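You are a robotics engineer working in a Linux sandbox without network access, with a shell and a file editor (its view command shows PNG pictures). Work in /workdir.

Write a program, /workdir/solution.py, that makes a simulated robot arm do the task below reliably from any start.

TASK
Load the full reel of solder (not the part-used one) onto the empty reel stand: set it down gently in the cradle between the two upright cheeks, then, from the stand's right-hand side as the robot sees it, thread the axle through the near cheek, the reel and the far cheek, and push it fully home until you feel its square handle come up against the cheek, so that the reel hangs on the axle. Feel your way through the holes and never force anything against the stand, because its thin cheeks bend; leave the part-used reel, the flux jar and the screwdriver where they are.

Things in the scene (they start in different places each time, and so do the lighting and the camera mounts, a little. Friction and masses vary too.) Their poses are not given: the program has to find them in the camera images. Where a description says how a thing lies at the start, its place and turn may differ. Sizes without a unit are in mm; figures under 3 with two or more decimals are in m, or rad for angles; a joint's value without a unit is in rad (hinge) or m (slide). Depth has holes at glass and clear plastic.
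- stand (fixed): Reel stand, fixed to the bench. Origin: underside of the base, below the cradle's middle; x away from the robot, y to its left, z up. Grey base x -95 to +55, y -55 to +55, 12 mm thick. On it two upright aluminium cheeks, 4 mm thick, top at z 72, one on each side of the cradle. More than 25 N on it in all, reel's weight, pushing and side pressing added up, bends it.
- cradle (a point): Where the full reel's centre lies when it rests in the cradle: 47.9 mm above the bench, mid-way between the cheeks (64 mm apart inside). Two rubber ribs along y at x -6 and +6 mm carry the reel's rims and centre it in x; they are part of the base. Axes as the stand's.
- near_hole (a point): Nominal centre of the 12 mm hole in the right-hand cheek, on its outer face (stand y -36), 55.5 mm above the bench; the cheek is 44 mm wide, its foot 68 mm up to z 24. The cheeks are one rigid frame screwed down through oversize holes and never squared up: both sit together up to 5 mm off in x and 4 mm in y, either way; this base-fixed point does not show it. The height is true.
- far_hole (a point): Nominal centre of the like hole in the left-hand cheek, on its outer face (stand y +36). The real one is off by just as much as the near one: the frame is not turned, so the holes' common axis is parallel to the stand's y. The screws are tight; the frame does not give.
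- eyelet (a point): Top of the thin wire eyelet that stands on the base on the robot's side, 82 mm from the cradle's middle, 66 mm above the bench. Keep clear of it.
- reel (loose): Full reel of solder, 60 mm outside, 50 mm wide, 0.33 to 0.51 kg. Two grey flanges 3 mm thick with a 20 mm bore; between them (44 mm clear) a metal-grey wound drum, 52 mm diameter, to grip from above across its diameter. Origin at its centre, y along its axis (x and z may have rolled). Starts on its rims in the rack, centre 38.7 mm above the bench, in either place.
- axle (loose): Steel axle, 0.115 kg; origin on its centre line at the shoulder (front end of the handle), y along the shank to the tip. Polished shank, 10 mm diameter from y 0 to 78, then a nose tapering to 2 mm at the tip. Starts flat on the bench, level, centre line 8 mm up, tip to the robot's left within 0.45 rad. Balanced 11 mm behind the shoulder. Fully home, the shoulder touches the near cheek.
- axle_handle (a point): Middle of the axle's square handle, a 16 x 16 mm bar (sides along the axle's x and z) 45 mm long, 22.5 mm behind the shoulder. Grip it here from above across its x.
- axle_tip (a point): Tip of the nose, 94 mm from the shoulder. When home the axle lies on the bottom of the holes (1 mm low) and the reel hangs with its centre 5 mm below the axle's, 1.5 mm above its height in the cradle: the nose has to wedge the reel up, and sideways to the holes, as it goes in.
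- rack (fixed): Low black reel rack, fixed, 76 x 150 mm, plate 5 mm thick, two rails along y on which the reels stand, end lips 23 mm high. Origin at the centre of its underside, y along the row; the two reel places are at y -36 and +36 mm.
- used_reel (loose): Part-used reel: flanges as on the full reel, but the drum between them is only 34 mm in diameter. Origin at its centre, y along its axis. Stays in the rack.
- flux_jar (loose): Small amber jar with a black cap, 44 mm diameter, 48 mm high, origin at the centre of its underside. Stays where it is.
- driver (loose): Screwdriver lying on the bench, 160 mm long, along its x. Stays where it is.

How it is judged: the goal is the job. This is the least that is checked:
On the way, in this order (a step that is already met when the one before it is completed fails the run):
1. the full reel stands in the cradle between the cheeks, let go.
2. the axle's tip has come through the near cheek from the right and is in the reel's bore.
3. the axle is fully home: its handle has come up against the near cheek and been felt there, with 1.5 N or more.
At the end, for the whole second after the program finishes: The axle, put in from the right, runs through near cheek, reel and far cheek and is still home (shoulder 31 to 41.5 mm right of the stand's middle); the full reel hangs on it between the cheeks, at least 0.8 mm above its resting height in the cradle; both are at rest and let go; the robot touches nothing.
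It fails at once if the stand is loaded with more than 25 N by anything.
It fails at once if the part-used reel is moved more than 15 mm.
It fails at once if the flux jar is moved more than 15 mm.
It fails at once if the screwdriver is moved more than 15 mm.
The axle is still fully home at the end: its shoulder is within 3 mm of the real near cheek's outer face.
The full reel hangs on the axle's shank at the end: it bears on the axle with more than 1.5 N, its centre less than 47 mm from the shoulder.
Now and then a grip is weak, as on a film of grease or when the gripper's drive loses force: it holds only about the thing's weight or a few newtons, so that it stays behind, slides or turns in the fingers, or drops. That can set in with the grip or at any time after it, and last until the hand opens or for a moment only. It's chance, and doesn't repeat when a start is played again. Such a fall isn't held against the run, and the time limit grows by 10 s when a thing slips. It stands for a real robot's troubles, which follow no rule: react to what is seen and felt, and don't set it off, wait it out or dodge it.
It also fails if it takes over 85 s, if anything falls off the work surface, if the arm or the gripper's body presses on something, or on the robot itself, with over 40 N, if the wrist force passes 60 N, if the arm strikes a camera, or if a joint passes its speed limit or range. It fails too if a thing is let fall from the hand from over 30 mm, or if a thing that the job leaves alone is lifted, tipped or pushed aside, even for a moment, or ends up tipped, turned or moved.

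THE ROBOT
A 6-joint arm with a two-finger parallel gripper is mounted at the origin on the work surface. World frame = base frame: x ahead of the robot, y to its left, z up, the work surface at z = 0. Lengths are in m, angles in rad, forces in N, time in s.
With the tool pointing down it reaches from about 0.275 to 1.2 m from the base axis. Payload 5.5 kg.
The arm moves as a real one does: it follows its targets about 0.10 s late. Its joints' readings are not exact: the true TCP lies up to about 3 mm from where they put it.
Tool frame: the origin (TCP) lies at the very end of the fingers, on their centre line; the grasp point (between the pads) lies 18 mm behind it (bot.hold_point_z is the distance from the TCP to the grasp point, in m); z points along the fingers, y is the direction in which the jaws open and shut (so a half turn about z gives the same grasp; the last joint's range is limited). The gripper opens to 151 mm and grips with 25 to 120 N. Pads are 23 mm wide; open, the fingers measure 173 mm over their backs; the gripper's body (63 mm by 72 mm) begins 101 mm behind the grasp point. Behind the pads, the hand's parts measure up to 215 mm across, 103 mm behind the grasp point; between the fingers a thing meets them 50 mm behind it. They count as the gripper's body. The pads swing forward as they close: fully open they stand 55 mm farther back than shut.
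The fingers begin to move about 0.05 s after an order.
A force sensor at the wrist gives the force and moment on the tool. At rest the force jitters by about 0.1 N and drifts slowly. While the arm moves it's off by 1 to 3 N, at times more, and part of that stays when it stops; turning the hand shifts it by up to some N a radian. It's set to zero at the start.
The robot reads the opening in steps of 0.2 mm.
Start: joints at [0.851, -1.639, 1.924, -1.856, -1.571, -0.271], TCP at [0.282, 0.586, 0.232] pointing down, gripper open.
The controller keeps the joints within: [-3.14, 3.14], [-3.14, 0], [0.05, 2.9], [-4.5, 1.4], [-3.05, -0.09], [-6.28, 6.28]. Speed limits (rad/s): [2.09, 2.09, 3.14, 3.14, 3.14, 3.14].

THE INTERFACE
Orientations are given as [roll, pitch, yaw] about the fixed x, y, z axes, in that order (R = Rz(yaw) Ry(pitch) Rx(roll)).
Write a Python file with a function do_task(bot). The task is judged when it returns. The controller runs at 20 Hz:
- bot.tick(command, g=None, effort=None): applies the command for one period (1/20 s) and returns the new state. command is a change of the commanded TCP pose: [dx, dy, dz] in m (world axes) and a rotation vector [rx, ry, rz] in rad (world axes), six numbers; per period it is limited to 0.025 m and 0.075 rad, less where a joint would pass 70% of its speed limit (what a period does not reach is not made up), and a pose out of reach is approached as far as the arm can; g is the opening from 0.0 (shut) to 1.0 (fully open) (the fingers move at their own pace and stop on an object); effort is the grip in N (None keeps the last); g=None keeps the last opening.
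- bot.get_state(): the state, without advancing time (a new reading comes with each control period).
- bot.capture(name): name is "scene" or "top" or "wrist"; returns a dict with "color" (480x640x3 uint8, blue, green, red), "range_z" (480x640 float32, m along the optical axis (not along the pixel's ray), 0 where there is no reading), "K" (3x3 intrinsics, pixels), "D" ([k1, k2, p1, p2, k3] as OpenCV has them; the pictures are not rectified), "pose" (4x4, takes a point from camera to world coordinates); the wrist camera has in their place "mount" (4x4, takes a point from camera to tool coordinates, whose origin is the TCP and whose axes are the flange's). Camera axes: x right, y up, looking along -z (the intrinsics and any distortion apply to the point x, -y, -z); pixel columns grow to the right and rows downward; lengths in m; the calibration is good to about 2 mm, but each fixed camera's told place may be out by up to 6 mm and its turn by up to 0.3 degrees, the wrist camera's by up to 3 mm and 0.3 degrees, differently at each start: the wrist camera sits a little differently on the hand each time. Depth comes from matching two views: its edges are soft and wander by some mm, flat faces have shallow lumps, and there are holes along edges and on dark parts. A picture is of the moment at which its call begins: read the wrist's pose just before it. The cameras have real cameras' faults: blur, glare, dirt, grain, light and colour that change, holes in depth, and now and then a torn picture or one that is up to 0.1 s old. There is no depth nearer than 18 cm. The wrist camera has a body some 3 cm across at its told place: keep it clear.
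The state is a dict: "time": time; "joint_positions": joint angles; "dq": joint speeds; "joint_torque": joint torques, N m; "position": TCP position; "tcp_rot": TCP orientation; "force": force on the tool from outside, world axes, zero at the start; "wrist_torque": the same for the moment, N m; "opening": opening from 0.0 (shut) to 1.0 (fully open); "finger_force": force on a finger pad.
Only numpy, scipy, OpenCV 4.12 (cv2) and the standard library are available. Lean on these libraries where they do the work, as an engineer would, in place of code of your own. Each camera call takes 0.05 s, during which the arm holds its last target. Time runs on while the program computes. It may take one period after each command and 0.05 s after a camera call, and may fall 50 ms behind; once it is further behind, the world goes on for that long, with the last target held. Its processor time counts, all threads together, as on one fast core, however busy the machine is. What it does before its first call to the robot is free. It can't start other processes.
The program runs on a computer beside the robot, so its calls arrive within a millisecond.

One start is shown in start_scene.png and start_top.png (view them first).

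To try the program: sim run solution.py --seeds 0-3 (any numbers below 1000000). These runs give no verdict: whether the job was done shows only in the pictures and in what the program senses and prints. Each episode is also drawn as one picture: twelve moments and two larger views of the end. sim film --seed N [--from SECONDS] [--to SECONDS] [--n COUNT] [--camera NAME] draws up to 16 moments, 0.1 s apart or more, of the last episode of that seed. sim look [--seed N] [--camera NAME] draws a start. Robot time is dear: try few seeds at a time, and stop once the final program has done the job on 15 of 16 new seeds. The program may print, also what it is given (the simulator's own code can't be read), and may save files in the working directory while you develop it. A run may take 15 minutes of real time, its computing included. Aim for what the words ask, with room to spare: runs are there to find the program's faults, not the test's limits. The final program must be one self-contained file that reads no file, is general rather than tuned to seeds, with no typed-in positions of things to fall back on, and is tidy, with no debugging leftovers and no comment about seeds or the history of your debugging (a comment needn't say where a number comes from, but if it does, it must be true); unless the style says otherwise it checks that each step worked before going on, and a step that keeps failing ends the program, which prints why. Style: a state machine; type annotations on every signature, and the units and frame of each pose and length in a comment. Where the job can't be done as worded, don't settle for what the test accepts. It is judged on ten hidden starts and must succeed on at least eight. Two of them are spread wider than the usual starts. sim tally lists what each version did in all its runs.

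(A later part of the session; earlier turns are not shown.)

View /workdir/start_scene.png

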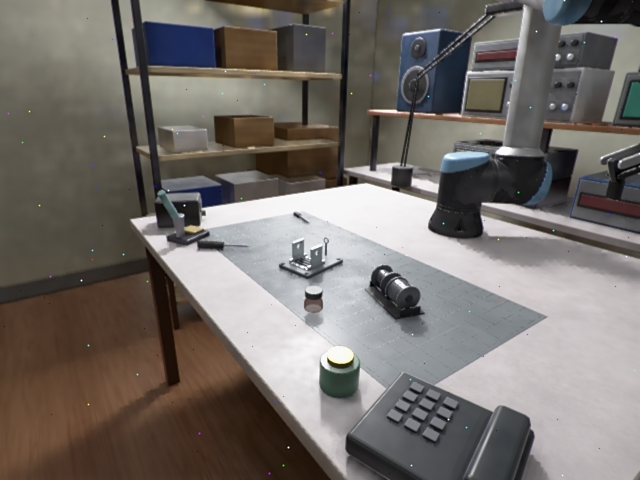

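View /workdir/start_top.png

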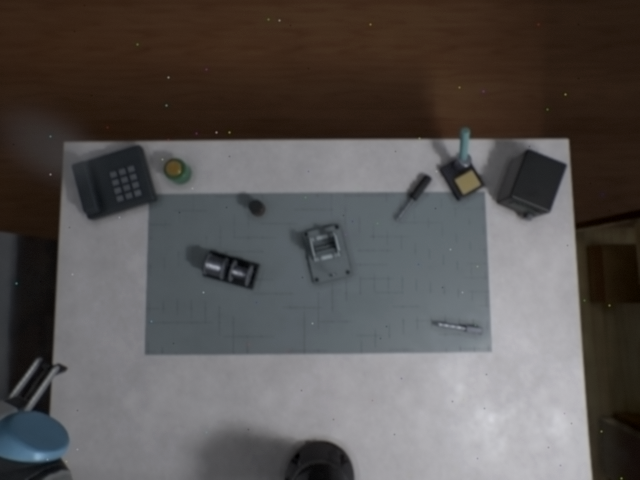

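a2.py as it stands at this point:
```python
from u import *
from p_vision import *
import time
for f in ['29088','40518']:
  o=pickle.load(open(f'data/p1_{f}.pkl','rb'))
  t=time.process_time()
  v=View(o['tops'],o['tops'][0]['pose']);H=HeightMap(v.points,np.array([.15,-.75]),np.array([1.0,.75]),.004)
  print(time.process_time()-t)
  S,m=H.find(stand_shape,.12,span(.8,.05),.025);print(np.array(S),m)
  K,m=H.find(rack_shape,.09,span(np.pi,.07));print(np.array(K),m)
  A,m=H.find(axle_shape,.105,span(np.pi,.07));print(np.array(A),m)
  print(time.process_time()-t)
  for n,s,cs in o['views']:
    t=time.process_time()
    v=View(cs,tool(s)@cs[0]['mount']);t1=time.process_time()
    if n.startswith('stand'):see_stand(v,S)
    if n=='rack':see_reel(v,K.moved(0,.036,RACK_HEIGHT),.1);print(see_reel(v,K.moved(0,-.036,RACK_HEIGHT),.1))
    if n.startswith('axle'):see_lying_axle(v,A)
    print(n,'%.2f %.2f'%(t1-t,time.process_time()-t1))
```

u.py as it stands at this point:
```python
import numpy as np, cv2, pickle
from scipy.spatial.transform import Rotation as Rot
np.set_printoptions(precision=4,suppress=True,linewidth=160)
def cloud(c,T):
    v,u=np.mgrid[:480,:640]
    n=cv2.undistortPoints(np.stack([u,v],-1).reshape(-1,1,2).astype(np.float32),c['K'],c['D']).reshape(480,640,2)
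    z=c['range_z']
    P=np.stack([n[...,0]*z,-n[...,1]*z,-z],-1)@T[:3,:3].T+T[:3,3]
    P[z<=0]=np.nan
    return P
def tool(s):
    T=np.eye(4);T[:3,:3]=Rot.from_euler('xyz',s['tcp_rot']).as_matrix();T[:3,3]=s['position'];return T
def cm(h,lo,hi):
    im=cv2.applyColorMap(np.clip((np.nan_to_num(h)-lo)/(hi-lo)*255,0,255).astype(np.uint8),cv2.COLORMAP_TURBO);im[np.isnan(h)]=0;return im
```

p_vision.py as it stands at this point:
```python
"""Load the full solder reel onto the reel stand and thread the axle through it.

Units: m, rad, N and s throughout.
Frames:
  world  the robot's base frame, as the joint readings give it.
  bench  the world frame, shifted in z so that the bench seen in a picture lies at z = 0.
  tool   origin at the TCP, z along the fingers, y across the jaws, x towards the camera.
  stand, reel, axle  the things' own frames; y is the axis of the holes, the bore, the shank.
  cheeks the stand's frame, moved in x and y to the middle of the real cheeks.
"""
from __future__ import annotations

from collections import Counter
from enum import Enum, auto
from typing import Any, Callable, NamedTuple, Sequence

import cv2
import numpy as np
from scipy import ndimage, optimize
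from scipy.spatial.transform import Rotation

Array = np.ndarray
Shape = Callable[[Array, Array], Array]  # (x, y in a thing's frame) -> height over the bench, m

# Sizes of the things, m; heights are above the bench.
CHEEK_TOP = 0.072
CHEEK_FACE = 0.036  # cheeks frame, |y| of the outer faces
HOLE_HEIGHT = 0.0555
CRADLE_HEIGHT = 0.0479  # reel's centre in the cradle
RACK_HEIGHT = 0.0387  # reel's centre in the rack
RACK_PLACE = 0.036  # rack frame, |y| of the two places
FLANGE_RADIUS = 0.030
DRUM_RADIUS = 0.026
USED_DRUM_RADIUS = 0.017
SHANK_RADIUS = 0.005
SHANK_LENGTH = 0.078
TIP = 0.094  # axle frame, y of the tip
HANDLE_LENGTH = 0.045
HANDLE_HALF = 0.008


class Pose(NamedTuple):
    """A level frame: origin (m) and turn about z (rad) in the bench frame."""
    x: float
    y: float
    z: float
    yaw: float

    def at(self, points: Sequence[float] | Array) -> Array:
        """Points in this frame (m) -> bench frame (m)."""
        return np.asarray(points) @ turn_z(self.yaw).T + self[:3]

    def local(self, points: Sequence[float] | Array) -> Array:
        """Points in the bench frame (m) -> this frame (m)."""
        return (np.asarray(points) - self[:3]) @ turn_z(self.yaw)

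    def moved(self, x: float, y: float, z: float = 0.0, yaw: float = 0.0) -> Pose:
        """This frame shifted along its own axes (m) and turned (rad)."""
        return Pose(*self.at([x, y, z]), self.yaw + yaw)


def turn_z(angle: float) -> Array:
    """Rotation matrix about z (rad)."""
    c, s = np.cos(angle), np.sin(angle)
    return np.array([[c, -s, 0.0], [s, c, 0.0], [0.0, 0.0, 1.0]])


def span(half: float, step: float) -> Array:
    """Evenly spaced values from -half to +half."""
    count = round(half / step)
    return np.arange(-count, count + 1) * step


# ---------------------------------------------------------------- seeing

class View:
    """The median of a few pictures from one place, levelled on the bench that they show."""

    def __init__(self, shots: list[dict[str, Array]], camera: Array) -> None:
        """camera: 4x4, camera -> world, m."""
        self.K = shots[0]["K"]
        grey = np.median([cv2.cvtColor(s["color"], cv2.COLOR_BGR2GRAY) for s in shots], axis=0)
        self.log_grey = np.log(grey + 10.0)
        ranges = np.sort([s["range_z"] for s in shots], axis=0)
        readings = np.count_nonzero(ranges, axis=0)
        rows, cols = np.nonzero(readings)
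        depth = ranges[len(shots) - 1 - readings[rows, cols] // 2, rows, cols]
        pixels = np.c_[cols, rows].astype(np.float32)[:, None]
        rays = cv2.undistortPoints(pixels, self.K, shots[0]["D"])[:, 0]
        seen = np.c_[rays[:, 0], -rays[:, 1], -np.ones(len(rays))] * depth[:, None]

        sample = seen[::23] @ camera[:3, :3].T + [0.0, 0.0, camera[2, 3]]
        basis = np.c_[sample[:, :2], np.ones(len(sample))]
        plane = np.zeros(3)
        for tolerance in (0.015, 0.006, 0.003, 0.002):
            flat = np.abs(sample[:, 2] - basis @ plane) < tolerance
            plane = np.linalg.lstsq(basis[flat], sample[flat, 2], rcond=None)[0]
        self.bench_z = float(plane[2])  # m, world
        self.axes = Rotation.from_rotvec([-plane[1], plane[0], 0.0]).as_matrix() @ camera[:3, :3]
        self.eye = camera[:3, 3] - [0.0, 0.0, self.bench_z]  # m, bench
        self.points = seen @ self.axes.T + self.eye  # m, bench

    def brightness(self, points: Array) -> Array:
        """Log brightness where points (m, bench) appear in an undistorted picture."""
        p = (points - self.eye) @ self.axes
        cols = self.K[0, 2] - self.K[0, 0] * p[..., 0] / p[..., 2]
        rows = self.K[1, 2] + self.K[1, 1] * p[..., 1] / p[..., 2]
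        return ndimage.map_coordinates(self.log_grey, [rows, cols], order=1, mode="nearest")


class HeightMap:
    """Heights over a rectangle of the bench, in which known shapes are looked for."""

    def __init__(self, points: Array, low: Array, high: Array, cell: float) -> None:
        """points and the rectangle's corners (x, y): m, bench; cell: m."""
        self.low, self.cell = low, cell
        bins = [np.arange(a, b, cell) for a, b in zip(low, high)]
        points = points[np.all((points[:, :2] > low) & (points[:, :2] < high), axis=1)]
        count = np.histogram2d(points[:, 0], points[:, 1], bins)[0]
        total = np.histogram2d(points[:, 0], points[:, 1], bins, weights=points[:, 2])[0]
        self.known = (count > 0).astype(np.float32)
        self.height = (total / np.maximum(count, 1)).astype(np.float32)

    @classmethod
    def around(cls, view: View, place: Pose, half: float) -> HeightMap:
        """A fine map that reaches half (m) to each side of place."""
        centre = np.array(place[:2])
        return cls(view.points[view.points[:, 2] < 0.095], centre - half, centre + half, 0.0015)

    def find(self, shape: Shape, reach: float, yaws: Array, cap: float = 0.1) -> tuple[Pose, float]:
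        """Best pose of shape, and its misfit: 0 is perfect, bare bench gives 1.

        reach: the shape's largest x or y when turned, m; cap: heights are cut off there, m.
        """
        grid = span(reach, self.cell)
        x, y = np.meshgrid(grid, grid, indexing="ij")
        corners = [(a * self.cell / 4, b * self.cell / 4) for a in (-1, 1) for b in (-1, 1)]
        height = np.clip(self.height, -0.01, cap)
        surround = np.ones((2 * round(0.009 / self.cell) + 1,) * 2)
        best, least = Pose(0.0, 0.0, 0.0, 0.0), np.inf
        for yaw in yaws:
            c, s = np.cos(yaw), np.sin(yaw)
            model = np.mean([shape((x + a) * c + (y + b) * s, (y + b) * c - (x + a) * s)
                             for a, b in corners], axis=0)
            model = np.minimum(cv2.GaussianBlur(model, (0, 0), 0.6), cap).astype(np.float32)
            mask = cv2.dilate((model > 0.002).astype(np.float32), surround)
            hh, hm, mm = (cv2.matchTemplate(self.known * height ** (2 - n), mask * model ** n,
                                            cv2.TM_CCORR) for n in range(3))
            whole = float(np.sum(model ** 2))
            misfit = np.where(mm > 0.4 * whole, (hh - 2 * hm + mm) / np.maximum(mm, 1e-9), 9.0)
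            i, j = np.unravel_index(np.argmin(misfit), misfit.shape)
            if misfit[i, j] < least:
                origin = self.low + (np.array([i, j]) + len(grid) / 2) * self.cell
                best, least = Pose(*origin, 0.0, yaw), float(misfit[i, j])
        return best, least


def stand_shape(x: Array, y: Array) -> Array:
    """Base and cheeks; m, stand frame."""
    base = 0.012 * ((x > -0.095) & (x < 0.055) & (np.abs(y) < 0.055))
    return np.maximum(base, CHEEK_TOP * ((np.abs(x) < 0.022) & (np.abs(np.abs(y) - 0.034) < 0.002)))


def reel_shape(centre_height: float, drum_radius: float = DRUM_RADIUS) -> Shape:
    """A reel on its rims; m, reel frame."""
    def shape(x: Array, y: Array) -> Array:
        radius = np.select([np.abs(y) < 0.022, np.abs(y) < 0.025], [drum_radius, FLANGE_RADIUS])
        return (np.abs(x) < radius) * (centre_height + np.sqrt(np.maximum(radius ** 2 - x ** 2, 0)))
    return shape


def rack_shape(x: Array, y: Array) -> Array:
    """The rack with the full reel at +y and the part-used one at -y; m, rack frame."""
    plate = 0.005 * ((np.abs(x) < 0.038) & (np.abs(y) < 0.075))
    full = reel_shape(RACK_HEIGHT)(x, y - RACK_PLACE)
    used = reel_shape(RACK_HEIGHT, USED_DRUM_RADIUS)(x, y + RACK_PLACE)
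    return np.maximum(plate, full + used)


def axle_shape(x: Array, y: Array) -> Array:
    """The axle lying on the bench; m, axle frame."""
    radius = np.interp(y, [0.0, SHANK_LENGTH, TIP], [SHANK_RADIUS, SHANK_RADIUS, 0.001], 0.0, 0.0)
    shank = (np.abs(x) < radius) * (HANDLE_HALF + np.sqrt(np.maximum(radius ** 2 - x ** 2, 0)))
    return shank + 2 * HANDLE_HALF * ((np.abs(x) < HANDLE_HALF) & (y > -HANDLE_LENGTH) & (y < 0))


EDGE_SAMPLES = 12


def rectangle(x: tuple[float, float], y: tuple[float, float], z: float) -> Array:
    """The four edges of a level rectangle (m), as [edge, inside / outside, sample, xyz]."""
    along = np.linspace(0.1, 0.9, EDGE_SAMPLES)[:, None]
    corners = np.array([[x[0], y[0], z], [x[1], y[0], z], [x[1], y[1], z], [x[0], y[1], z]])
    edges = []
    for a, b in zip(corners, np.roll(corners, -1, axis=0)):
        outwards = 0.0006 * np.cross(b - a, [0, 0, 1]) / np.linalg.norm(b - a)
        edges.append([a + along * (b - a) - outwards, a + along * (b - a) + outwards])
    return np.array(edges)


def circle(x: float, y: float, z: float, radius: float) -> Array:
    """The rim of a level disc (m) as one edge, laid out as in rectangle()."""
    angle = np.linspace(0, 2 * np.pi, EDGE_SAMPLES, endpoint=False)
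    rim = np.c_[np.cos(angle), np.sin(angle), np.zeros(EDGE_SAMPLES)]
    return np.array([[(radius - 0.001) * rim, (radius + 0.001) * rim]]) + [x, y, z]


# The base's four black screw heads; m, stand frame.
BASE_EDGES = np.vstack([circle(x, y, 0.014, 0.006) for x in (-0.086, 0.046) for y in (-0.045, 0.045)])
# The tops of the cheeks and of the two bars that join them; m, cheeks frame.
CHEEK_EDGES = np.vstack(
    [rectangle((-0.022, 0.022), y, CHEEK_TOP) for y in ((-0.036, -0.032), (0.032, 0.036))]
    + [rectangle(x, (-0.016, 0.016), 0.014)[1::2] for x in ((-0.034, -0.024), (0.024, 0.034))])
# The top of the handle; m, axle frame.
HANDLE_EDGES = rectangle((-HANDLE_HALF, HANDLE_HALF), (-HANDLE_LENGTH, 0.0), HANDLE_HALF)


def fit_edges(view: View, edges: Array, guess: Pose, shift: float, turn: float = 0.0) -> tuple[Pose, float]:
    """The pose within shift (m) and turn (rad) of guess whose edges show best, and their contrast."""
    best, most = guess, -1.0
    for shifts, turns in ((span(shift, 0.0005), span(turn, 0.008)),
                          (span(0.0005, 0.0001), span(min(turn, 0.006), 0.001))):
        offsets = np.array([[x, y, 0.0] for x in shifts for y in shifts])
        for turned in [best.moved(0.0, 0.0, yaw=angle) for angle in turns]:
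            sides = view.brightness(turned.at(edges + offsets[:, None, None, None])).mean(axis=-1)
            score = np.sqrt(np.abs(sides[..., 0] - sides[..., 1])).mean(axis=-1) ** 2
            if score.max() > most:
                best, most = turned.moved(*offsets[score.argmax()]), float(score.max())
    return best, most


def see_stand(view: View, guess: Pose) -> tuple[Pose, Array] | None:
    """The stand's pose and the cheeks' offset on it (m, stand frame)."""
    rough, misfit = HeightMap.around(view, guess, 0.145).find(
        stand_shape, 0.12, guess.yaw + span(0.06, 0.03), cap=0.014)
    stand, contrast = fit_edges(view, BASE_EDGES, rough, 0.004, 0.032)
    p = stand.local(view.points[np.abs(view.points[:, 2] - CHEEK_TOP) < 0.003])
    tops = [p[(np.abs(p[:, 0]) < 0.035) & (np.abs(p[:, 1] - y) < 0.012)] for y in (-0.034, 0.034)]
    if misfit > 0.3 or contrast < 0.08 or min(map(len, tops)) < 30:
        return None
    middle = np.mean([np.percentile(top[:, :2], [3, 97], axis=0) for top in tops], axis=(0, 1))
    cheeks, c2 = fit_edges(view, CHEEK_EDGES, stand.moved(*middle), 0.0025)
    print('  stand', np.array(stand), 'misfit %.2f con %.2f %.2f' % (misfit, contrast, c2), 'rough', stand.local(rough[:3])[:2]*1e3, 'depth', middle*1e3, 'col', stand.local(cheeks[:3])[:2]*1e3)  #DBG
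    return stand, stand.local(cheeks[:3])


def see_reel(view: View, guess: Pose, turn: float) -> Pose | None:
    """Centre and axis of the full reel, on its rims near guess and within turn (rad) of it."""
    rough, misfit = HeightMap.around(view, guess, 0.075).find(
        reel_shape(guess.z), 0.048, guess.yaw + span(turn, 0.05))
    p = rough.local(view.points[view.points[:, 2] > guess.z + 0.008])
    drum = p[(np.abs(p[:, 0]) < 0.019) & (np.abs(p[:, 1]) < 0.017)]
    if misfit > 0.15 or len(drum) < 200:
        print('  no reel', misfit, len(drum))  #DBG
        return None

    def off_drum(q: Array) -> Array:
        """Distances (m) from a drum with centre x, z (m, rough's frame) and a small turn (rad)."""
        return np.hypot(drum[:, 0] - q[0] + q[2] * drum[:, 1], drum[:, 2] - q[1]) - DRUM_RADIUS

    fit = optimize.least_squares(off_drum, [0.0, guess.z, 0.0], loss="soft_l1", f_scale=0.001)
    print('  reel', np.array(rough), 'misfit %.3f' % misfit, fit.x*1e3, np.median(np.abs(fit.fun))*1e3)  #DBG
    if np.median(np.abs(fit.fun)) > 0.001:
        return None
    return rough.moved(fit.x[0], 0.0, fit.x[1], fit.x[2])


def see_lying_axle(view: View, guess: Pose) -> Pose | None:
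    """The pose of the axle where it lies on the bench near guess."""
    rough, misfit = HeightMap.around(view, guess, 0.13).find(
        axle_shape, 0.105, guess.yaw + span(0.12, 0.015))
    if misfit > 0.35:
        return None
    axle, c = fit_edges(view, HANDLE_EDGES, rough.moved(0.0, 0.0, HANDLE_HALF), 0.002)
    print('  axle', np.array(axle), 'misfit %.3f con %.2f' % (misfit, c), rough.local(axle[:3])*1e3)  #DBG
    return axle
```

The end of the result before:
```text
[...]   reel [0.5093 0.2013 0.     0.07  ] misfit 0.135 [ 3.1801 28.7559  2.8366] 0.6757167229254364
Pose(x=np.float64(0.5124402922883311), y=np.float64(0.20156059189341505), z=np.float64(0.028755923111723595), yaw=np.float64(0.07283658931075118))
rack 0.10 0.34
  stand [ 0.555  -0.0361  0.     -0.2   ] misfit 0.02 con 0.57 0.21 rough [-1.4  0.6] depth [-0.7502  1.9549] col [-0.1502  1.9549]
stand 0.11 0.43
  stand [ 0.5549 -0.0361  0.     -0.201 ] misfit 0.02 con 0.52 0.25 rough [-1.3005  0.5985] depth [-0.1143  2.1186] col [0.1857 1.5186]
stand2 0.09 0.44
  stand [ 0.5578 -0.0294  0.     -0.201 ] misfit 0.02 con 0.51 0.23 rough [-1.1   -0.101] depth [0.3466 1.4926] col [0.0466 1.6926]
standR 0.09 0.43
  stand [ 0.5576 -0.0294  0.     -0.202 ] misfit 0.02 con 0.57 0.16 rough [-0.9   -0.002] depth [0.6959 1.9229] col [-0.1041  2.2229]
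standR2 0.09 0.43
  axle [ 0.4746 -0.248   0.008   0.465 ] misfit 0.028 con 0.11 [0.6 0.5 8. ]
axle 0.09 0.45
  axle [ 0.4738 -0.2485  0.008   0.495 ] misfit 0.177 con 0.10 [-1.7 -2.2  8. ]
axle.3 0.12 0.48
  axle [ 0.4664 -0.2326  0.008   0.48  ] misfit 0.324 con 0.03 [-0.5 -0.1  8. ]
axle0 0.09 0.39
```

```bash
cd /workdir; python3 - <<'E'
s=open('p_vision.py').read()
s=s.replace('''"""Distances (m) from a drum with centre x, z (m, rough's frame) and a small turn (rad)."""''','''"""Distances from a drum given as centre x, z (m, rough's frame), turn (rad), radius (m)."""''')
s=s.replace("drum[:, 2] - q[1]) - DRUM_RADIUS","drum[:, 2] - q[1]) - q[3]")
s=s.replace('''    fit = optimize.least_squares(off_drum, [0.0, guess.z, 0.0], loss="soft_l1", f_scale=0.001)''','''    fit = optimize.least_squares(off_drum, [0.0, guess.z, 0.0, DRUM_RADIUS],
                                 loss="soft_l1", f_scale=0.001)''')
s=s.replace("if np.median(np.abs(fit.fun)) > 0.001:","if np.median(np.abs(fit.fun)) > 0.001 or abs(fit.x[3] - DRUM_RADIUS) > 0.004:")
open('p_vision.py','w').write(s)
E
python3 a2.py | grep reel
cat > p_arm.py <<'E'


# ---------------------------------------------------------------- moving and feeling

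PERIOD = 0.05  # s
FULL_OPENING = 0.151  # m
FINGER_LINK = 0.080  # m, radius of the arc on which the pads swing
UP = np.array([0.0, 0.0, 1.0])


def hand_down(yaw: float, pitch: float = 0.0) -> Rotation:
    """Tool -> world, jaws across a thing whose y axis has this yaw and rises by pitch (rad)."""
    return Rotation.from_euler("xyz", [np.pi, -pitch, yaw + np.pi / 2])


def pad_setback(opening: float) -> float:
    """How far (m) the finger ends stand behind the TCP at this opening (m)."""
    return FINGER_LINK - float(np.sqrt(FINGER_LINK ** 2 - (opening / 2) ** 2))


class Arm:
    """Cartesian moves, the gripper, the force sensor and the cameras."""

    def __init__(self, bot: Any) -> None:
        self.bot = bot
        self.state = bot.get_state()
        self.target = np.array(self.state["position"])  # commanded TCP, m, world
        self.attitude = Rotation.from_euler("xyz", self.state["tcp_rot"])  # commanded, tool -> world
        self.mount = np.array(bot.capture("wrist")["mount"])  # camera -> tool, m

    @property
    def opening(self) -> float:
        """The gap between the pads, m."""
        return self.state["opening"] * FULL_OPENING

    def step(self, shift: Array = np.zeros(3), turn: Array = np.zeros(3)) -> None:
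        """One period: shift (m) and turn (rotation vector, rad) the target, world axes."""
        self.target = self.target + shift
        self.attitude = Rotation.from_rotvec(turn) * self.attitude
        self.state = self.bot.tick([*shift, *turn])

    def rest(self, periods: int = 6) -> Array:
        """Stand still; returns the mean force (N) and moment (N m) on the tool, world axes."""
        readings = []
        for _ in range(periods):
            self.step()
            readings.append([*self.state["force"], *self.state["wrist_torque"]])
        return np.mean(readings, axis=0)

    def move(self, goal: Array, attitude: Rotation | None = None, speed: float = 0.45,
             stop: Callable[[], bool] = lambda: False) -> bool:
        """Straight to goal (m, world) at up to speed (m/s); False if stop() ended it early."""
        shift = goal - self.target
        turn = np.zeros(3) if attitude is None else (attitude * self.attitude.inv()).as_rotvec()
        way, angle = np.linalg.norm(shift), np.linalg.norm(turn)
        duration = max(1.57 * way / speed, 2.0 * way ** 0.5, 1.15 * angle, 0.9 * angle ** 0.5)
        phase = np.linspace(0.0, np.pi, int(duration / PERIOD) + 2)
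        for share in np.diff(-np.cos(phase) / 2):
            self.step(share * shift, share * turn)
            if stop():
                self.rest(4)
                return False
        self.rest(4)
        if np.linalg.norm(self.state["position"] - goal) > 0.004:
            raise Failure("the arm did not reach its goal")
        return True

    def lower_until(self, force: float, zero: Array, floor: float, speed: float) -> bool:
        """Sink at speed (m/s) until pushed up by force (N) above zero; False at floor (m, world z)."""
        while self.target[2] > floor:
            self.step(-speed * PERIOD * UP)
            if self.state["force"][2] - zero[2] > force and self.rest(3)[2] - zero[2] > force:
                return True
        return False

    def set_jaws(self, opening: float, effort: float | None = None, wait: bool = True) -> None:
        """Drive the fingers to opening (m) with effort (N), and wait until they have stopped."""
        self.state = self.bot.tick(np.zeros(6), opening / FULL_OPENING, effort)
        history = []
        while wait and len(history) < 40 and (len(history) < 5 or np.ptp(history[-4:]) > 0.0003):
            self.step()
            history.append(self.opening)

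    def look(self, count: int = 3) -> View:
        """What the wrist camera sees; the arm must be at rest."""
        self.rest(2)
        tool = np.eye(4)
        tool[:3, :3] = Rotation.from_euler("xyz", self.state["tcp_rot"]).as_matrix()
        tool[:3, 3] = self.state["position"]
        return View([self.bot.capture("wrist") for _ in range(count)], tool @ self.mount)

    def look_down_on(self, place: Pose, height: float) -> View:
        """Look with the wrist camera straight above place and the TCP at height (m, world)."""
        x, y, _ = place.at([0.0, -self.mount[0, 3], 0.0])
        self.move(np.array([x, y, height]), hand_down(place.yaw))
        return self.look()

    def overview(self) -> View:
        """What the top camera sees."""
        shots = [self.bot.capture("top") for _ in range(3)]
        return View(shots, shots[0]["pose"])


class Failure(Exception):
    """The job cannot go on; the message says why."""
E
cat > p_job.py <<'E'


def do_task(bot):
    arm = Arm(bot)
    H = HeightMap(arm.overview().points, np.array([.15,-.75]), np.array([1.0,.75]), .004)
    S,_=H.find(stand_shape,.12,span(.8,.05),.025)
    K,_=H.find(rack_shape,.09,span(np.pi,.07))
    A,_=H.find(axle_shape,.105,span(.9,.07))
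    seen=[]
    for y,t in ((0,-1.2),(-.02,0),(.07,0)):
        v=arm.look_down_on(S.moved(-.0,y,yaw=t),.10)
        S,off=see_stand(v,S); seen.append((S,off,v.eye,arm.attitude))
    zs=v.bench_z
    def places(q): return np.array([eye+att.apply([q[0],q[1],0])+turn_z(q[2])@(s[:3]-eye) for s,_,eye,att in seen])
    f=optimize.least_squares(lambda q:np.r_[(places(q)-places(q).mean(0)).ravel(),q[2]*.04],np.zeros(3),x_scale=1e-3,gtol=None)
    q=f.x;print('cal',q*1e3,f.fun*1e3)
    arm.mount[:2,3]+=q[:2];arm.mount[:3,:3]=turn_z(-q[2])@arm.mount[:3,:3]
    S=Pose(*places(q).mean(0),np.mean([s[0].yaw for s in seen])+q[2]);off=np.median([s[1] for s in seen],0)
    C=S.moved(*off)
    R=K.moved(0,.036,RACK_HEIGHT);R=R._replace(yaw=(R.yaw+np.pi/2)%np.pi-np.pi/2)
    v=arm.look_down_on(R,.10);R=see_reel(v,R,.1);zr=v.bench_z
    arm.set_jaws(.072,wait=False)
    arm.move(np.array([R.x,R.y,.09]),hand_down(R.yaw))
    dz=.019+pad_setback(.052)
    arm.move(np.array([R.x,R.y,RACK_HEIGHT-dz]),speed=.12)
    z0=arm.rest();arm.set_jaws(0,80);print('grip',arm.opening,arm.state['finger_force'],arm.rest()-z0)
    arm.move(arm.target+.01*UP);print('lift',arm.rest()-z0)
    arm.move(np.array([R.x,R.y,.112-dz]))
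    arm.move(S.at([0,off[1],.112-dz]),hand_down(S.yaw))
    arm.look()
    arm.move(S.at([0,off[1],CRADLE_HEIGHT-dz+zs-zr+.003]),speed=.08)
    z1=arm.rest();print(arm.lower_until(1.5,z1,arm.target[2]-.007,.003),arm.target[2]-(CRADLE_HEIGHT-dz+zs-zr),arm.rest()-z1)
    arm.set_jaws(.072);arm.move(np.r_[arm.target[:2],.1]);arm.set_jaws(.151,wait=False)
    v=arm.look_down_on(S,.1);R=see_reel(v,S.moved(0,0,CRADLE_HEIGHT),.1);print('reel in stand',S.local(R[:3]),off)
    arm.move(A.at([0,.02-.092,.1]),hand_down(A.yaw))
    v=arm.look_down_on(A.moved(0,.02),.04);A=see_lying_axle(v,A);za=v.bench_z
    arm.set_jaws(.032,wait=False)
    arm.move(A.at([0,-.0225,.025]),hand_down(A.yaw));arm.set_jaws(.032)
    arm.move(A.at([0,-.0225,-.004]));z0=arm.rest()
    print(arm.lower_until(1.5,z0,-.008,.005),arm.target,arm.state['position'],arm.rest()-z0,za,zs)
    zp=arm.state['position'][2]+pad_setback(.032)+.0012
    arm.move(np.r_[arm.target[:2],zp]);z0=arm.rest();arm.set_jaws(0,80);print('grip',arm.opening,arm.state['finger_force'],arm.rest()-z0)
    arm.look()
    arm.move(arm.target+.02*UP);print('lift',arm.rest()-z0);arm.look()
    zi=zp+HOLE_HEIGHT-.008+zs-za
    arm.move(np.r_[arm.target[:2],zi])
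    arm.move(C.at([0,-.036-.094-.0225-.008,zi]),hand_down(C.yaw),speed=.3)
    arm.look();z0=arm.rest(8);Rz=turn_z(C.yaw);k=0
    while True:
        k+=1
        F=(arm.state['force']-z0[:3])@Rz;M=(arm.state['wrist_torque']-z0[3:])@Rz
        p=C.local(arm.target)-[0,-.036-.0225,zi]
        if k%3==0:print('%.2f'%arm.state['time'],(p*1e3).round(2),((arm.state['position']-arm.target)@Rz*1e3).round(2),F.round(1),M.round(2),round(arm.state['finger_force']))
        if p[1]>.003 or F[1]<-7 or np.linalg.norm(F)>12:break
        d=np.clip(np.sign(F)*np.maximum(abs(F)-.8,0)*.00002,-.0001,.0001)
        d[1]=(.008 if p[1]<-.004 else .002)*PERIOD*np.clip((8-np.linalg.norm(F))/4,.15,1)
        arm.step(Rz@d)
        if k%40==0:bot.capture('wrist')
    print(arm.rest()-z0)
    arm.move(arm.target-Rz[:,1]*.0002);print(arm.rest()-z0)
    arm.set_jaws(.04);arm.move(np.r_[arm.target[:2],.1]);arm.set_jaws(.151,wait=False)
    v=arm.look_down_on(C.moved(0,-.04),.09);R=see_reel(v,S.moved(0,0,CRADLE_HEIGHT),.1);print('reel in stand',S.local(R[:3]),off)
    a,c=fit_edges(v,HANDLE_EDGES,C.moved(0,-.036,.0545),.003);print(C.local(a[:3]),c)
    bot.notes.update(S=tuple(S),C=tuple(C),mount=arm.mount)
E
cat > p_log.py <<'E'


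import pickle as _pk, os as _os
np.set_printoptions(precision=4,suppress=True,linewidth=170)
_real=do_task
class _Log:
    def __init__(s,b): s.b=b;s.ticks=[];s.shots=[];s.notes={};s.hold_point_z=b.hold_point_z
    def get_state(s): return s.b.get_state()
    def tick(s,c,g=None,effort=None):
        r=s.b.tick(c,g,effort);s.ticks.append((c,g,effort,r));return r
    def capture(s,n):
        st=s.b.get_state();c=s.b.capture(n);s.shots.append((n,st,c));return c
def do_task(bot):
    L=_Log(bot)
    try:_real(L)
    finally:
        key=int([c for n,_,c in L.shots if n=='top'][0]['pose'][0][3]*1e6)%100000
        print('log',key);_pk.dump((L.ticks,L.shots,L.notes),open(f'data/r_{key}.pkl','wb'))
E
cat p_vision.py p_arm.py p_job.py p_log.py > dev.py; sim run dev.py --seeds 1
```

```text
  reel [0.5401 0.3516 0.     2.87  ] misfit 0.037 [ 0.3945 39.1107  4.0308 25.0567] 0.2757111723319782
  no reel 0.15867871046066284 1255
  reel [0.5057 0.2732 0.     0.12  ] misfit 0.048 [ -0.027   38.8467 -28.1745  25.4243] 0.31944296577877607
  reel [0.5093 0.2013 0.     0.07  ] misfit 0.135 [ 3.3798 38.6819 25.1561 16.8419] 0.3001664420076641
seed 1: stopped at 18.58 s: the program stopped with an error, or used up its computing time (18.58 s, 0.68 s of it while the program computed)
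  peaks (forces smoothed over 0.04 s; joint_speed as a share of its limit): {'wrist_N': 8.66, 'joint_speed': 0.46}
  printed:
    Traceback (most recent call last):
      File "/workdir/dev.py", line 461, in do_task
        try:_real(L)
            ~~~~~^^^
      File "/workdir/dev.py", line 416, in do_task
        v=arm.look_down_on(S,.1);R=see_reel(v,S.moved(0,0,CRADLE_HEIGHT),.1);print('reel in stand',S.local(R[:3]),off)
                                                                                                           ~^^^^
    TypeError: 'NoneType' object is not subscriptable
      stand [0.5651 0.1565 0.     0.23  ] misfit 0.02 con 0.90 0.45 rough [0.2 0.2] depth [-2.4662 -0.5192] col [-3.0662 -0.6192]
      stand [0.5664 0.1524 0.     0.23  ] misfit 0.02 con 0.97 0.45 rough [-1.7 -0.3] depth [-3.3904 -0.6295] col [-3.2904 -0.5295]
      stand [0.5668 0.1527 0.     0.228 ] misfit 0.02 con 0.89 0.37 rough [-0.699 -0.401] depth [-3.3758 -0.5165] col [-3.2758 -0.8165]
    cal [ 2.4291  2.8589 -3.2435] [ 0.      0.      0.     -0.035  -0.1178  0.      0.035   0.1178  0.     -0.1297]
      reel [ 0.5431  0.3546  0.     -0.2716] misfit 0.046 [ -0.0212  39.0144 -10.3817  25.14  ] 0.3045483261104077
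    grip 0.049169124668435 81.99850052852526 [ 0.3037  0.4537  5.1827  0.2338 -0.1389  0.01  ]
    lift [ 0.2949 -0.2801 -3.5641 -0.0074  0.0021 -0.0109]
    True 0.0002999999999999843 [-1.8163 -0.199   4.0277 -0.0152  0.6421  0.0019]
      no reel 0.2438795119524002 1889
    log 29088
seed 1 drawn, picture: /workdir/pics/film_4_1.png
1 run
```

View /workdir/pics/film_4_1.png

```bash
cd /workdir; cat > lg.py <<'E'
from u import *
import sys
T,S,N=pickle.load(open(f'data/r_{sys.argv[1]}.pkl','rb'))
a,b=map(float,sys.argv[2:4]);st=int(sys.argv[4]) if len(sys.argv)>4 else 1
for c,g,e,s in T[::st]:
  if a<=s['time']<=b:print('%.2f'%s['time'],(s['position']*1e3).round(2),s['force'].round(1),s['wrist_torque'].round(2),'%.1f %.0f'%(s['opening']*151,s['finger_force']),'' if g is None else g)
E
python3 lg.py 29088 9.8 11.6; echo; python3 lg.py 29088 14.4 17
```

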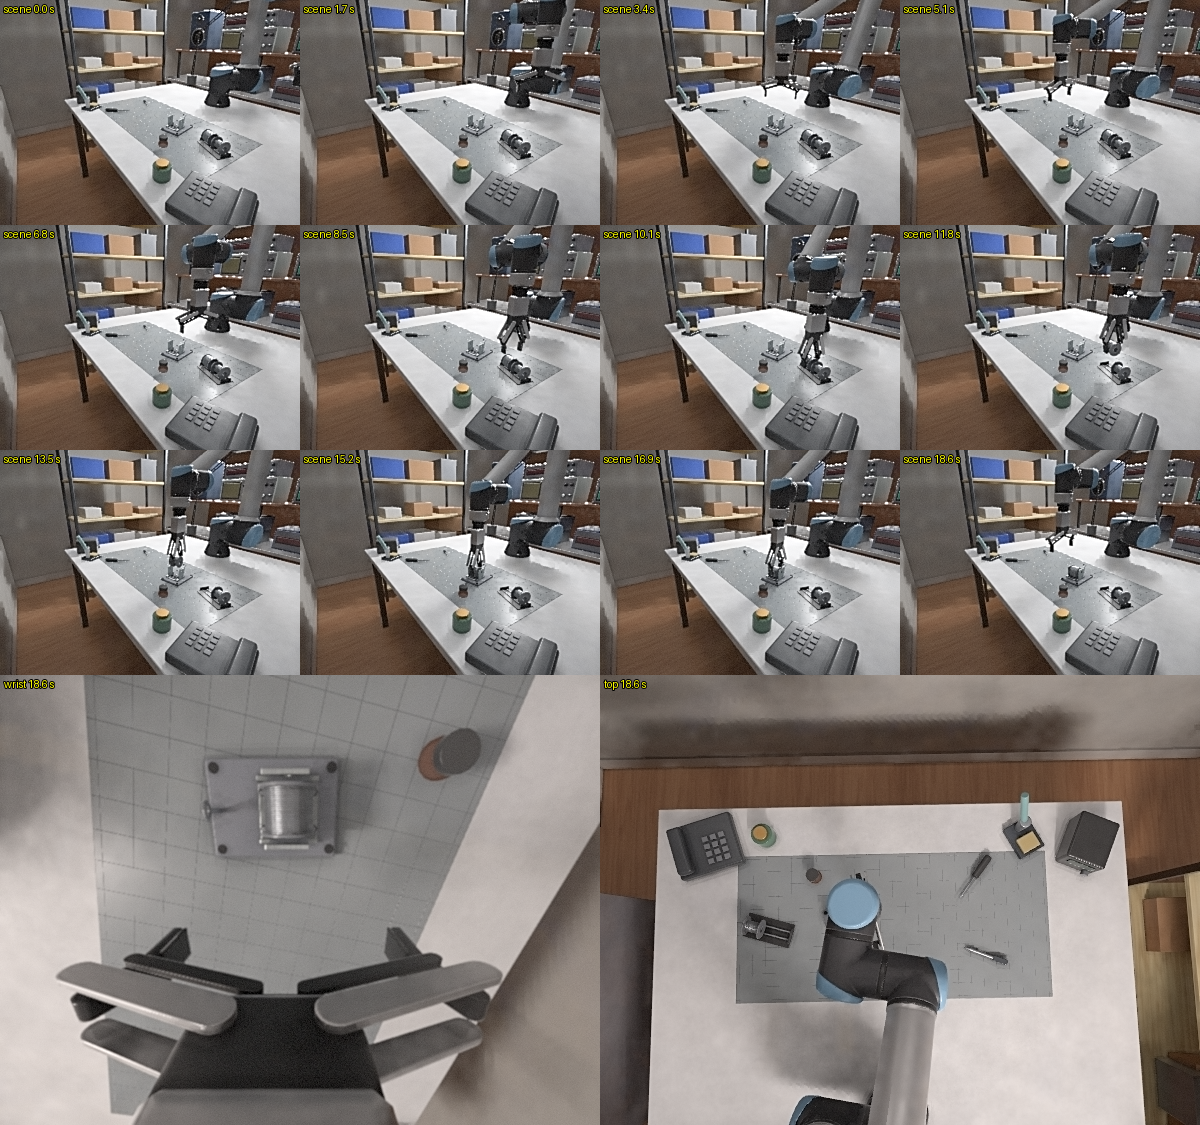

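```text
9.83 [543.08 354.58  15.36] [0.2 0.4 0. ] [-0.   -0.01  0.  ] 65.6 0 
9.88 [543.1  354.58  15.39] [0.2 0.4 0.1] [ 0.01 -0.01  0.  ] 57.7 0 
9.93 [543.15 354.56  15.4 ] [-5.9 -2.1 18. ] [-0.65  2.7   0.02] 50.4 43 
9.98 [543.52 354.73  15.8 ] [0.3 0.9 5.5] [ 0.17 -0.08  0.  ] 49.2 82 
10.03 [543.61 354.78  15.85] [0.4 0.9 5.2] [ 0.23 -0.15  0.01] 49.2 82 
10.08 [543.63 354.79  15.85] [0.5 0.9 5.4] [ 0.23 -0.15  0.01] 49.2 82 
10.13 [543.61 354.79  15.85] [0.2 0.9 5.3] [ 0.24 -0.14  0.  ] 49.2 82 
10.18 [543.64 354.79  15.86] [0.4 1.  5.3] [ 0.23 -0.14  0.01] 49.2 82 
10.23 [543.63 354.8   15.85] [0.3 0.8 5.4] [ 0.23 -0.14  0.01] 49.2 82 
10.28 [543.63 354.78  15.85] [0.4 0.9 5.2] [ 0.24 -0.14  0.01] 49.2 82 
10.33 [543.65 354.79  15.86] [0.4 0.9 5.2] [ 0.24 -0.15  0.02] 49.2 82 
10.38 [543.64 354.8   15.86] [0.5 0.8 5.3] [ 0.24 -0.14  0.01] 49.2 82 
10.43 [543.64 354.8   15.86] [0.4 0.9 5.5] [ 0.25 -0.14  0.01] 49.2 82 
10.48 [543.61 354.79  15.92] [1.3 1.1 2.7] [ 0.33 -0.43  0.01] 49.2 82 
10.53 [543.2  354.6   16.29] [ 0.3  0.  -5. ] [-0.01 -0.02  0.01] 49.2 83 
10.58 [542.63 354.4   17.79] [ 0.1  0.4 -5. ] [-0.02  0.08 -0.01] 49.2 83 
10.63 [542.57 354.39  20.5 ] [ 0.3 -0.  -3.9] [-0.    0.04  0.  ] 49.2 83 
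10.68 [542.79 354.48  23.01] [-0.1 -0.3 -2.3] [ 0.01 -0.01  0.  ] 49.2 83 
10.73 [542.98 354.55  24.45] [ 0.3  0.1 -2.9] [ 0.   -0.03  0.  ] 49.2 83 
10.78 [542.94 354.54  24.95] [ 0.3  0.5 -3.4] [ 0.   -0.   -0.01] 49.2 83 
10.83 [542.91 354.53  25.1 ] [ 0.3  0.1 -3.6] [ 0.01 -0.01  0.  ] 49.2 83 
10.88 [542.81 354.49  25.09] [ 0.5  0.  -3.5] [-0.01  0.01 -0.01] 49.2 83 
10.93 [542.77 354.48  25.08] [ 0.3  0.  -3.5] [ 0.    0.   -0.01] 49.2 83 
10.98 [542.77 354.48  25.09] [ 0.4  0.1 -3.6] [-0.  0. -0.] 49.2 83 
11.03 [542.75 354.48  25.07] [ 0.5  0.3 -3.5] [-0.01 -0.01 -0.  ] 49.2 83 
11.08 [542.75 354.47  25.06] [ 0.3  0.2 -3.3] [ 0.   -0.01 -0.01] 49.2 83 
11.13 [542.74 354.46  25.05] [ 0.4  0.2 -3.3] [-0.   -0.01 -0.01] 49.2 83 
11.18 [542.74 354.48  25.12] [ 0.5  0.2 -4. ] [ 0.   -0.02 -0.  ] 49.2 83 
11.23 [542.61 354.41  25.69] [ 0.3  0.2 -4.8] [-0.   -0.02 -0.01] 49.2 83 
11.28 [542.42 354.35  27.64] [ 0.3  0.4 -5.4] [-0.01  0.   -0.01] 49.2 83 
11.33 [542.31 354.3   31.53] [ 0.1  1.1 -5.3] [-0.01  0.    0.  ] 49.2 83 
11.38 [542.31 354.3   37.37] [ 0.2  0.2 -4.6] [ 0.01 -0.   -0.  ] 49.2 83 
11.43 [542.41 354.34  44.76] [-0.5 -0.5 -5.3] [-0. -0. -0.] 49.2 83 
11.48 [542.55 354.4   53.13] [ 0.1  0.3 -4.4] [ 0.01 -0.   -0.  ] 49.2 83 
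11.53 [542.72 354.45  61.8 ] [ 0.2 -0.8 -3.2] [ 0.01 -0.01 -0.  ] 49.2 83 
11.58 [542.89 354.52  70.07] [-0.3  0.5 -2.5] [ 0.   -0.   -0.01] 49.2 83 

14.43 [568.42 155.    28.48] [ 0.2  0.7 -4.1] [ 0.   -0.01 -0.01] 49.2 83 
14.48 [568.41 155.    27.74] [-0.   0.8 -4.1] [ 0.01 -0.    0.  ] 49.2 83 
14.53 [568.42 155.01  27.41] [ 0.1  0.6 -3.7] [ 0.   -0.01 -0.  ] 49.2 83 
14.58 [568.48 155.02  27.32] [ 0.1  0.6 -3.6] [ 0.   -0.   -0.01] 49.2 83 
14.63 [568.5  155.    27.29] [ 0.4  0.4 -3.6] [ 0.01 -0.01 -0.01] 49.2 83 
14.68 [568.54 155.    27.3 ] [ 0.2  0.6 -3.5] [-0. -0. -0.] 49.2 83 
14.73 [568.54 155.    27.31] [ 0.2  0.7 -3.5] [-0.   -0.   -0.01] 49.2 83 
14.78 [568.55 155.01  27.3 ] [ 0.3  0.5 -3.3] [-0.   -0.02 -0.  ] 49.2 83 
14.83 [568.53 155.01  27.3 ] [ 0.3  0.6 -3.4] [-0. -0.  0.] 49.2 83 
14.88 [568.55 155.02  27.31] [ 0.3  0.6 -3.5] [ 0.   -0.01 -0.  ] 49.2 83 
14.93 [568.55 155.    27.3 ] [ 0.2  0.7 -3.4] [ 0.01 -0.01 -0.  ] 49.2 83 
14.98 [568.55 155.    27.3 ] [ 0.4  0.7 -3.4] [-0.   -0.01 -0.02] 49.2 83 
15.03 [568.54 155.01  27.24] [ 0.3  0.5 -3.3] [-0.01 -0.01 -0.01] 49.2 83 
15.08 [568.56 155.01  27.13] [ 0.3  0.4 -3.3] [-0.01 -0.01 -0.01] 49.2 83 
15.13 [568.55 155.02  27.  ] [ 0.3  0.4 -3.3] [ 0.01 -0.   -0.  ] 49.2 83 
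15.18 [568.56 155.    26.86] [ 0.2  0.4 -3.5] [ 0.01 -0.01 -0.01] 49.2 83 
15.23 [568.55 155.02  26.7 ] [ 0.1  0.5 -3.4] [-0. -0. -0.] 49.2 83 
15.28 [568.54 155.01  26.53] [ 0.2  0.5 -3.7] [-0.   -0.01 -0.01] 49.2 83 
15.33 [568.57 155.01  26.41] [ 0.3  0.4 -3.7] [-0. -0. -0.] 49.2 83 
15.38 [568.55 155.02  26.25] [ 0.5  0.3 -3.4] [ 0.   -0.01  0.  ] 49.2 83 
15.43 [568.56 155.01  26.11] [ 0.3  0.4 -3.2] [ 0.   -0.01  0.  ] 49.2 83 
15.48 [568.54 155.01  25.93] [ 0.4  0.3 -3.4] [ 0.01 -0.   -0.01] 49.2 83 
15.53 [568.56 155.01  25.8 ] [ 0.3  0.5 -3.6] [ 0.   -0.01 -0.  ] 49.2 83 
15.58 [568.56 155.01  25.66] [ 0.2  0.1 -3.6] [-0.   -0.01 -0.  ] 49.2 83 
15.63 [568.54 155.01  25.5 ] [ 0.2  0.3 -3.7] [-0.    0.   -0.01] 49.2 83 
15.68 [568.55 155.01  25.35] [ 0.2  0.5 -3.7] [ 0.   -0.01 -0.01] 49.2 83 
15.73 [568.55 155.02  25.2 ] [ 0.3  0.6 -3.7] [-0.01 -0.   -0.01] 49.2 83 
15.78 [568.56 155.02  25.05] [-0.   0.4 -3.1] [ 0.01  0.02 -0.01] 49.2 83 
15.83 [568.59 155.    24.94] [-0.3  0.5 -1.6] [ 0.01  0.2  -0.  ] 49.2 84 
15.88 [568.63 155.02  24.85] [-1.   0.4 -0.1] [-0.01  0.44 -0.  ] 49.2 84 
15.93 [568.66 155.01  24.8 ] [-1.4  0.5  0.5] [-0.01  0.58 -0.01] 49.2 84 
15.98 [568.68 155.01  24.8 ] [-1.5  0.5  0.7] [-0.01  0.62 -0.01] 49.2 84 
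16.03 [568.68 155.01  24.79] [-1.8  0.4  0.6] [-0.01  0.63 -0.01] 49.2 84 
16.08 [568.68 155.    24.78] [-1.4  0.4  0.6] [-0.02  0.64 -0.  ] 49.2 84 
16.13 [568.68 155.01  24.79] [-1.6  0.5  0.6] [-0.02  0.63  0.  ] 49.2 84 
16.18 [568.69 155.01  24.79] [-1.5  0.5  0.6] [-0.01  0.64  0.  ] 49.2 84 
16.23 [568.68 155.01  24.79] [-1.6  0.4  0.6] [-0.02  0.63 -0.  ] 49.2 84 
16.28 [568.7  154.99  24.79] [-1.5  0.3  0.5] [-0.01  0.64 -0.  ] 49.2 84 
16.33 [568.68 155.01  24.78] [-1.5  0.5  0.7] [-0.02  0.63  0.  ] 49.2 84 0.4768211920529801
16.38 [568.69 155.01  24.75] [0.1 0.4 0.1] [-0.01 -0.01 -0.  ] 55.5 0 
16.43 [568.83 155.01  24.84] [0.1 0.4 0.3] [-0.    0.    0.01] 63.4 0 
16.48 [568.88 155.01  24.88] [-0.   0.2  0.2] [ 0.  0. -0.] 71.0 0 
16.53 [568.88 155.    24.88] [ 0.1  0.5 -0.1] [ 0.01 -0.01 -0.  ] 72.0 0 
16.58 [568.89 155.    24.89] [ 0.1  0.4 -0.1] [ 0.01 -0.01  0.  ] 72.0 0 
16.63 [568.89 155.    24.89] [ 0.1  0.4 -0.1] [ 0. -0. -0.] 72.0 0 
16.68 [568.88 155.01  24.88] [ 0.1  0.4 -0. ] [-0.01 -0.    0.  ] 72.0 0 
16.73 [568.87 154.99  24.94] [ 0.2  0.4 -0.4] [-0.   -0.02  0.  ] 72.0 0 
16.78 [568.72 154.98  25.65] [ 0.1  0.4 -1.6] [-0.01 -0.02  0.  ] 72.0 0 
16.83 [568.49 154.99  27.98] [ 0.4  0.8 -2.7] [-0.    0.01 -0.  ] 72.0 0 
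16.88 [568.38 154.99  32.63] [ 0.5  0.4 -1.8] [-0.    0.   -0.01] 72.0 0 
16.93 [568.4  154.98  39.57] [ 0.8  0.5 -0.8] [-0.01  0.   -0.01] 72.0 0 
16.98 [568.51 154.98  48.33] [-0.3  0.3  0.1] [-0.01  0.   -0.  ] 72.0 0
```

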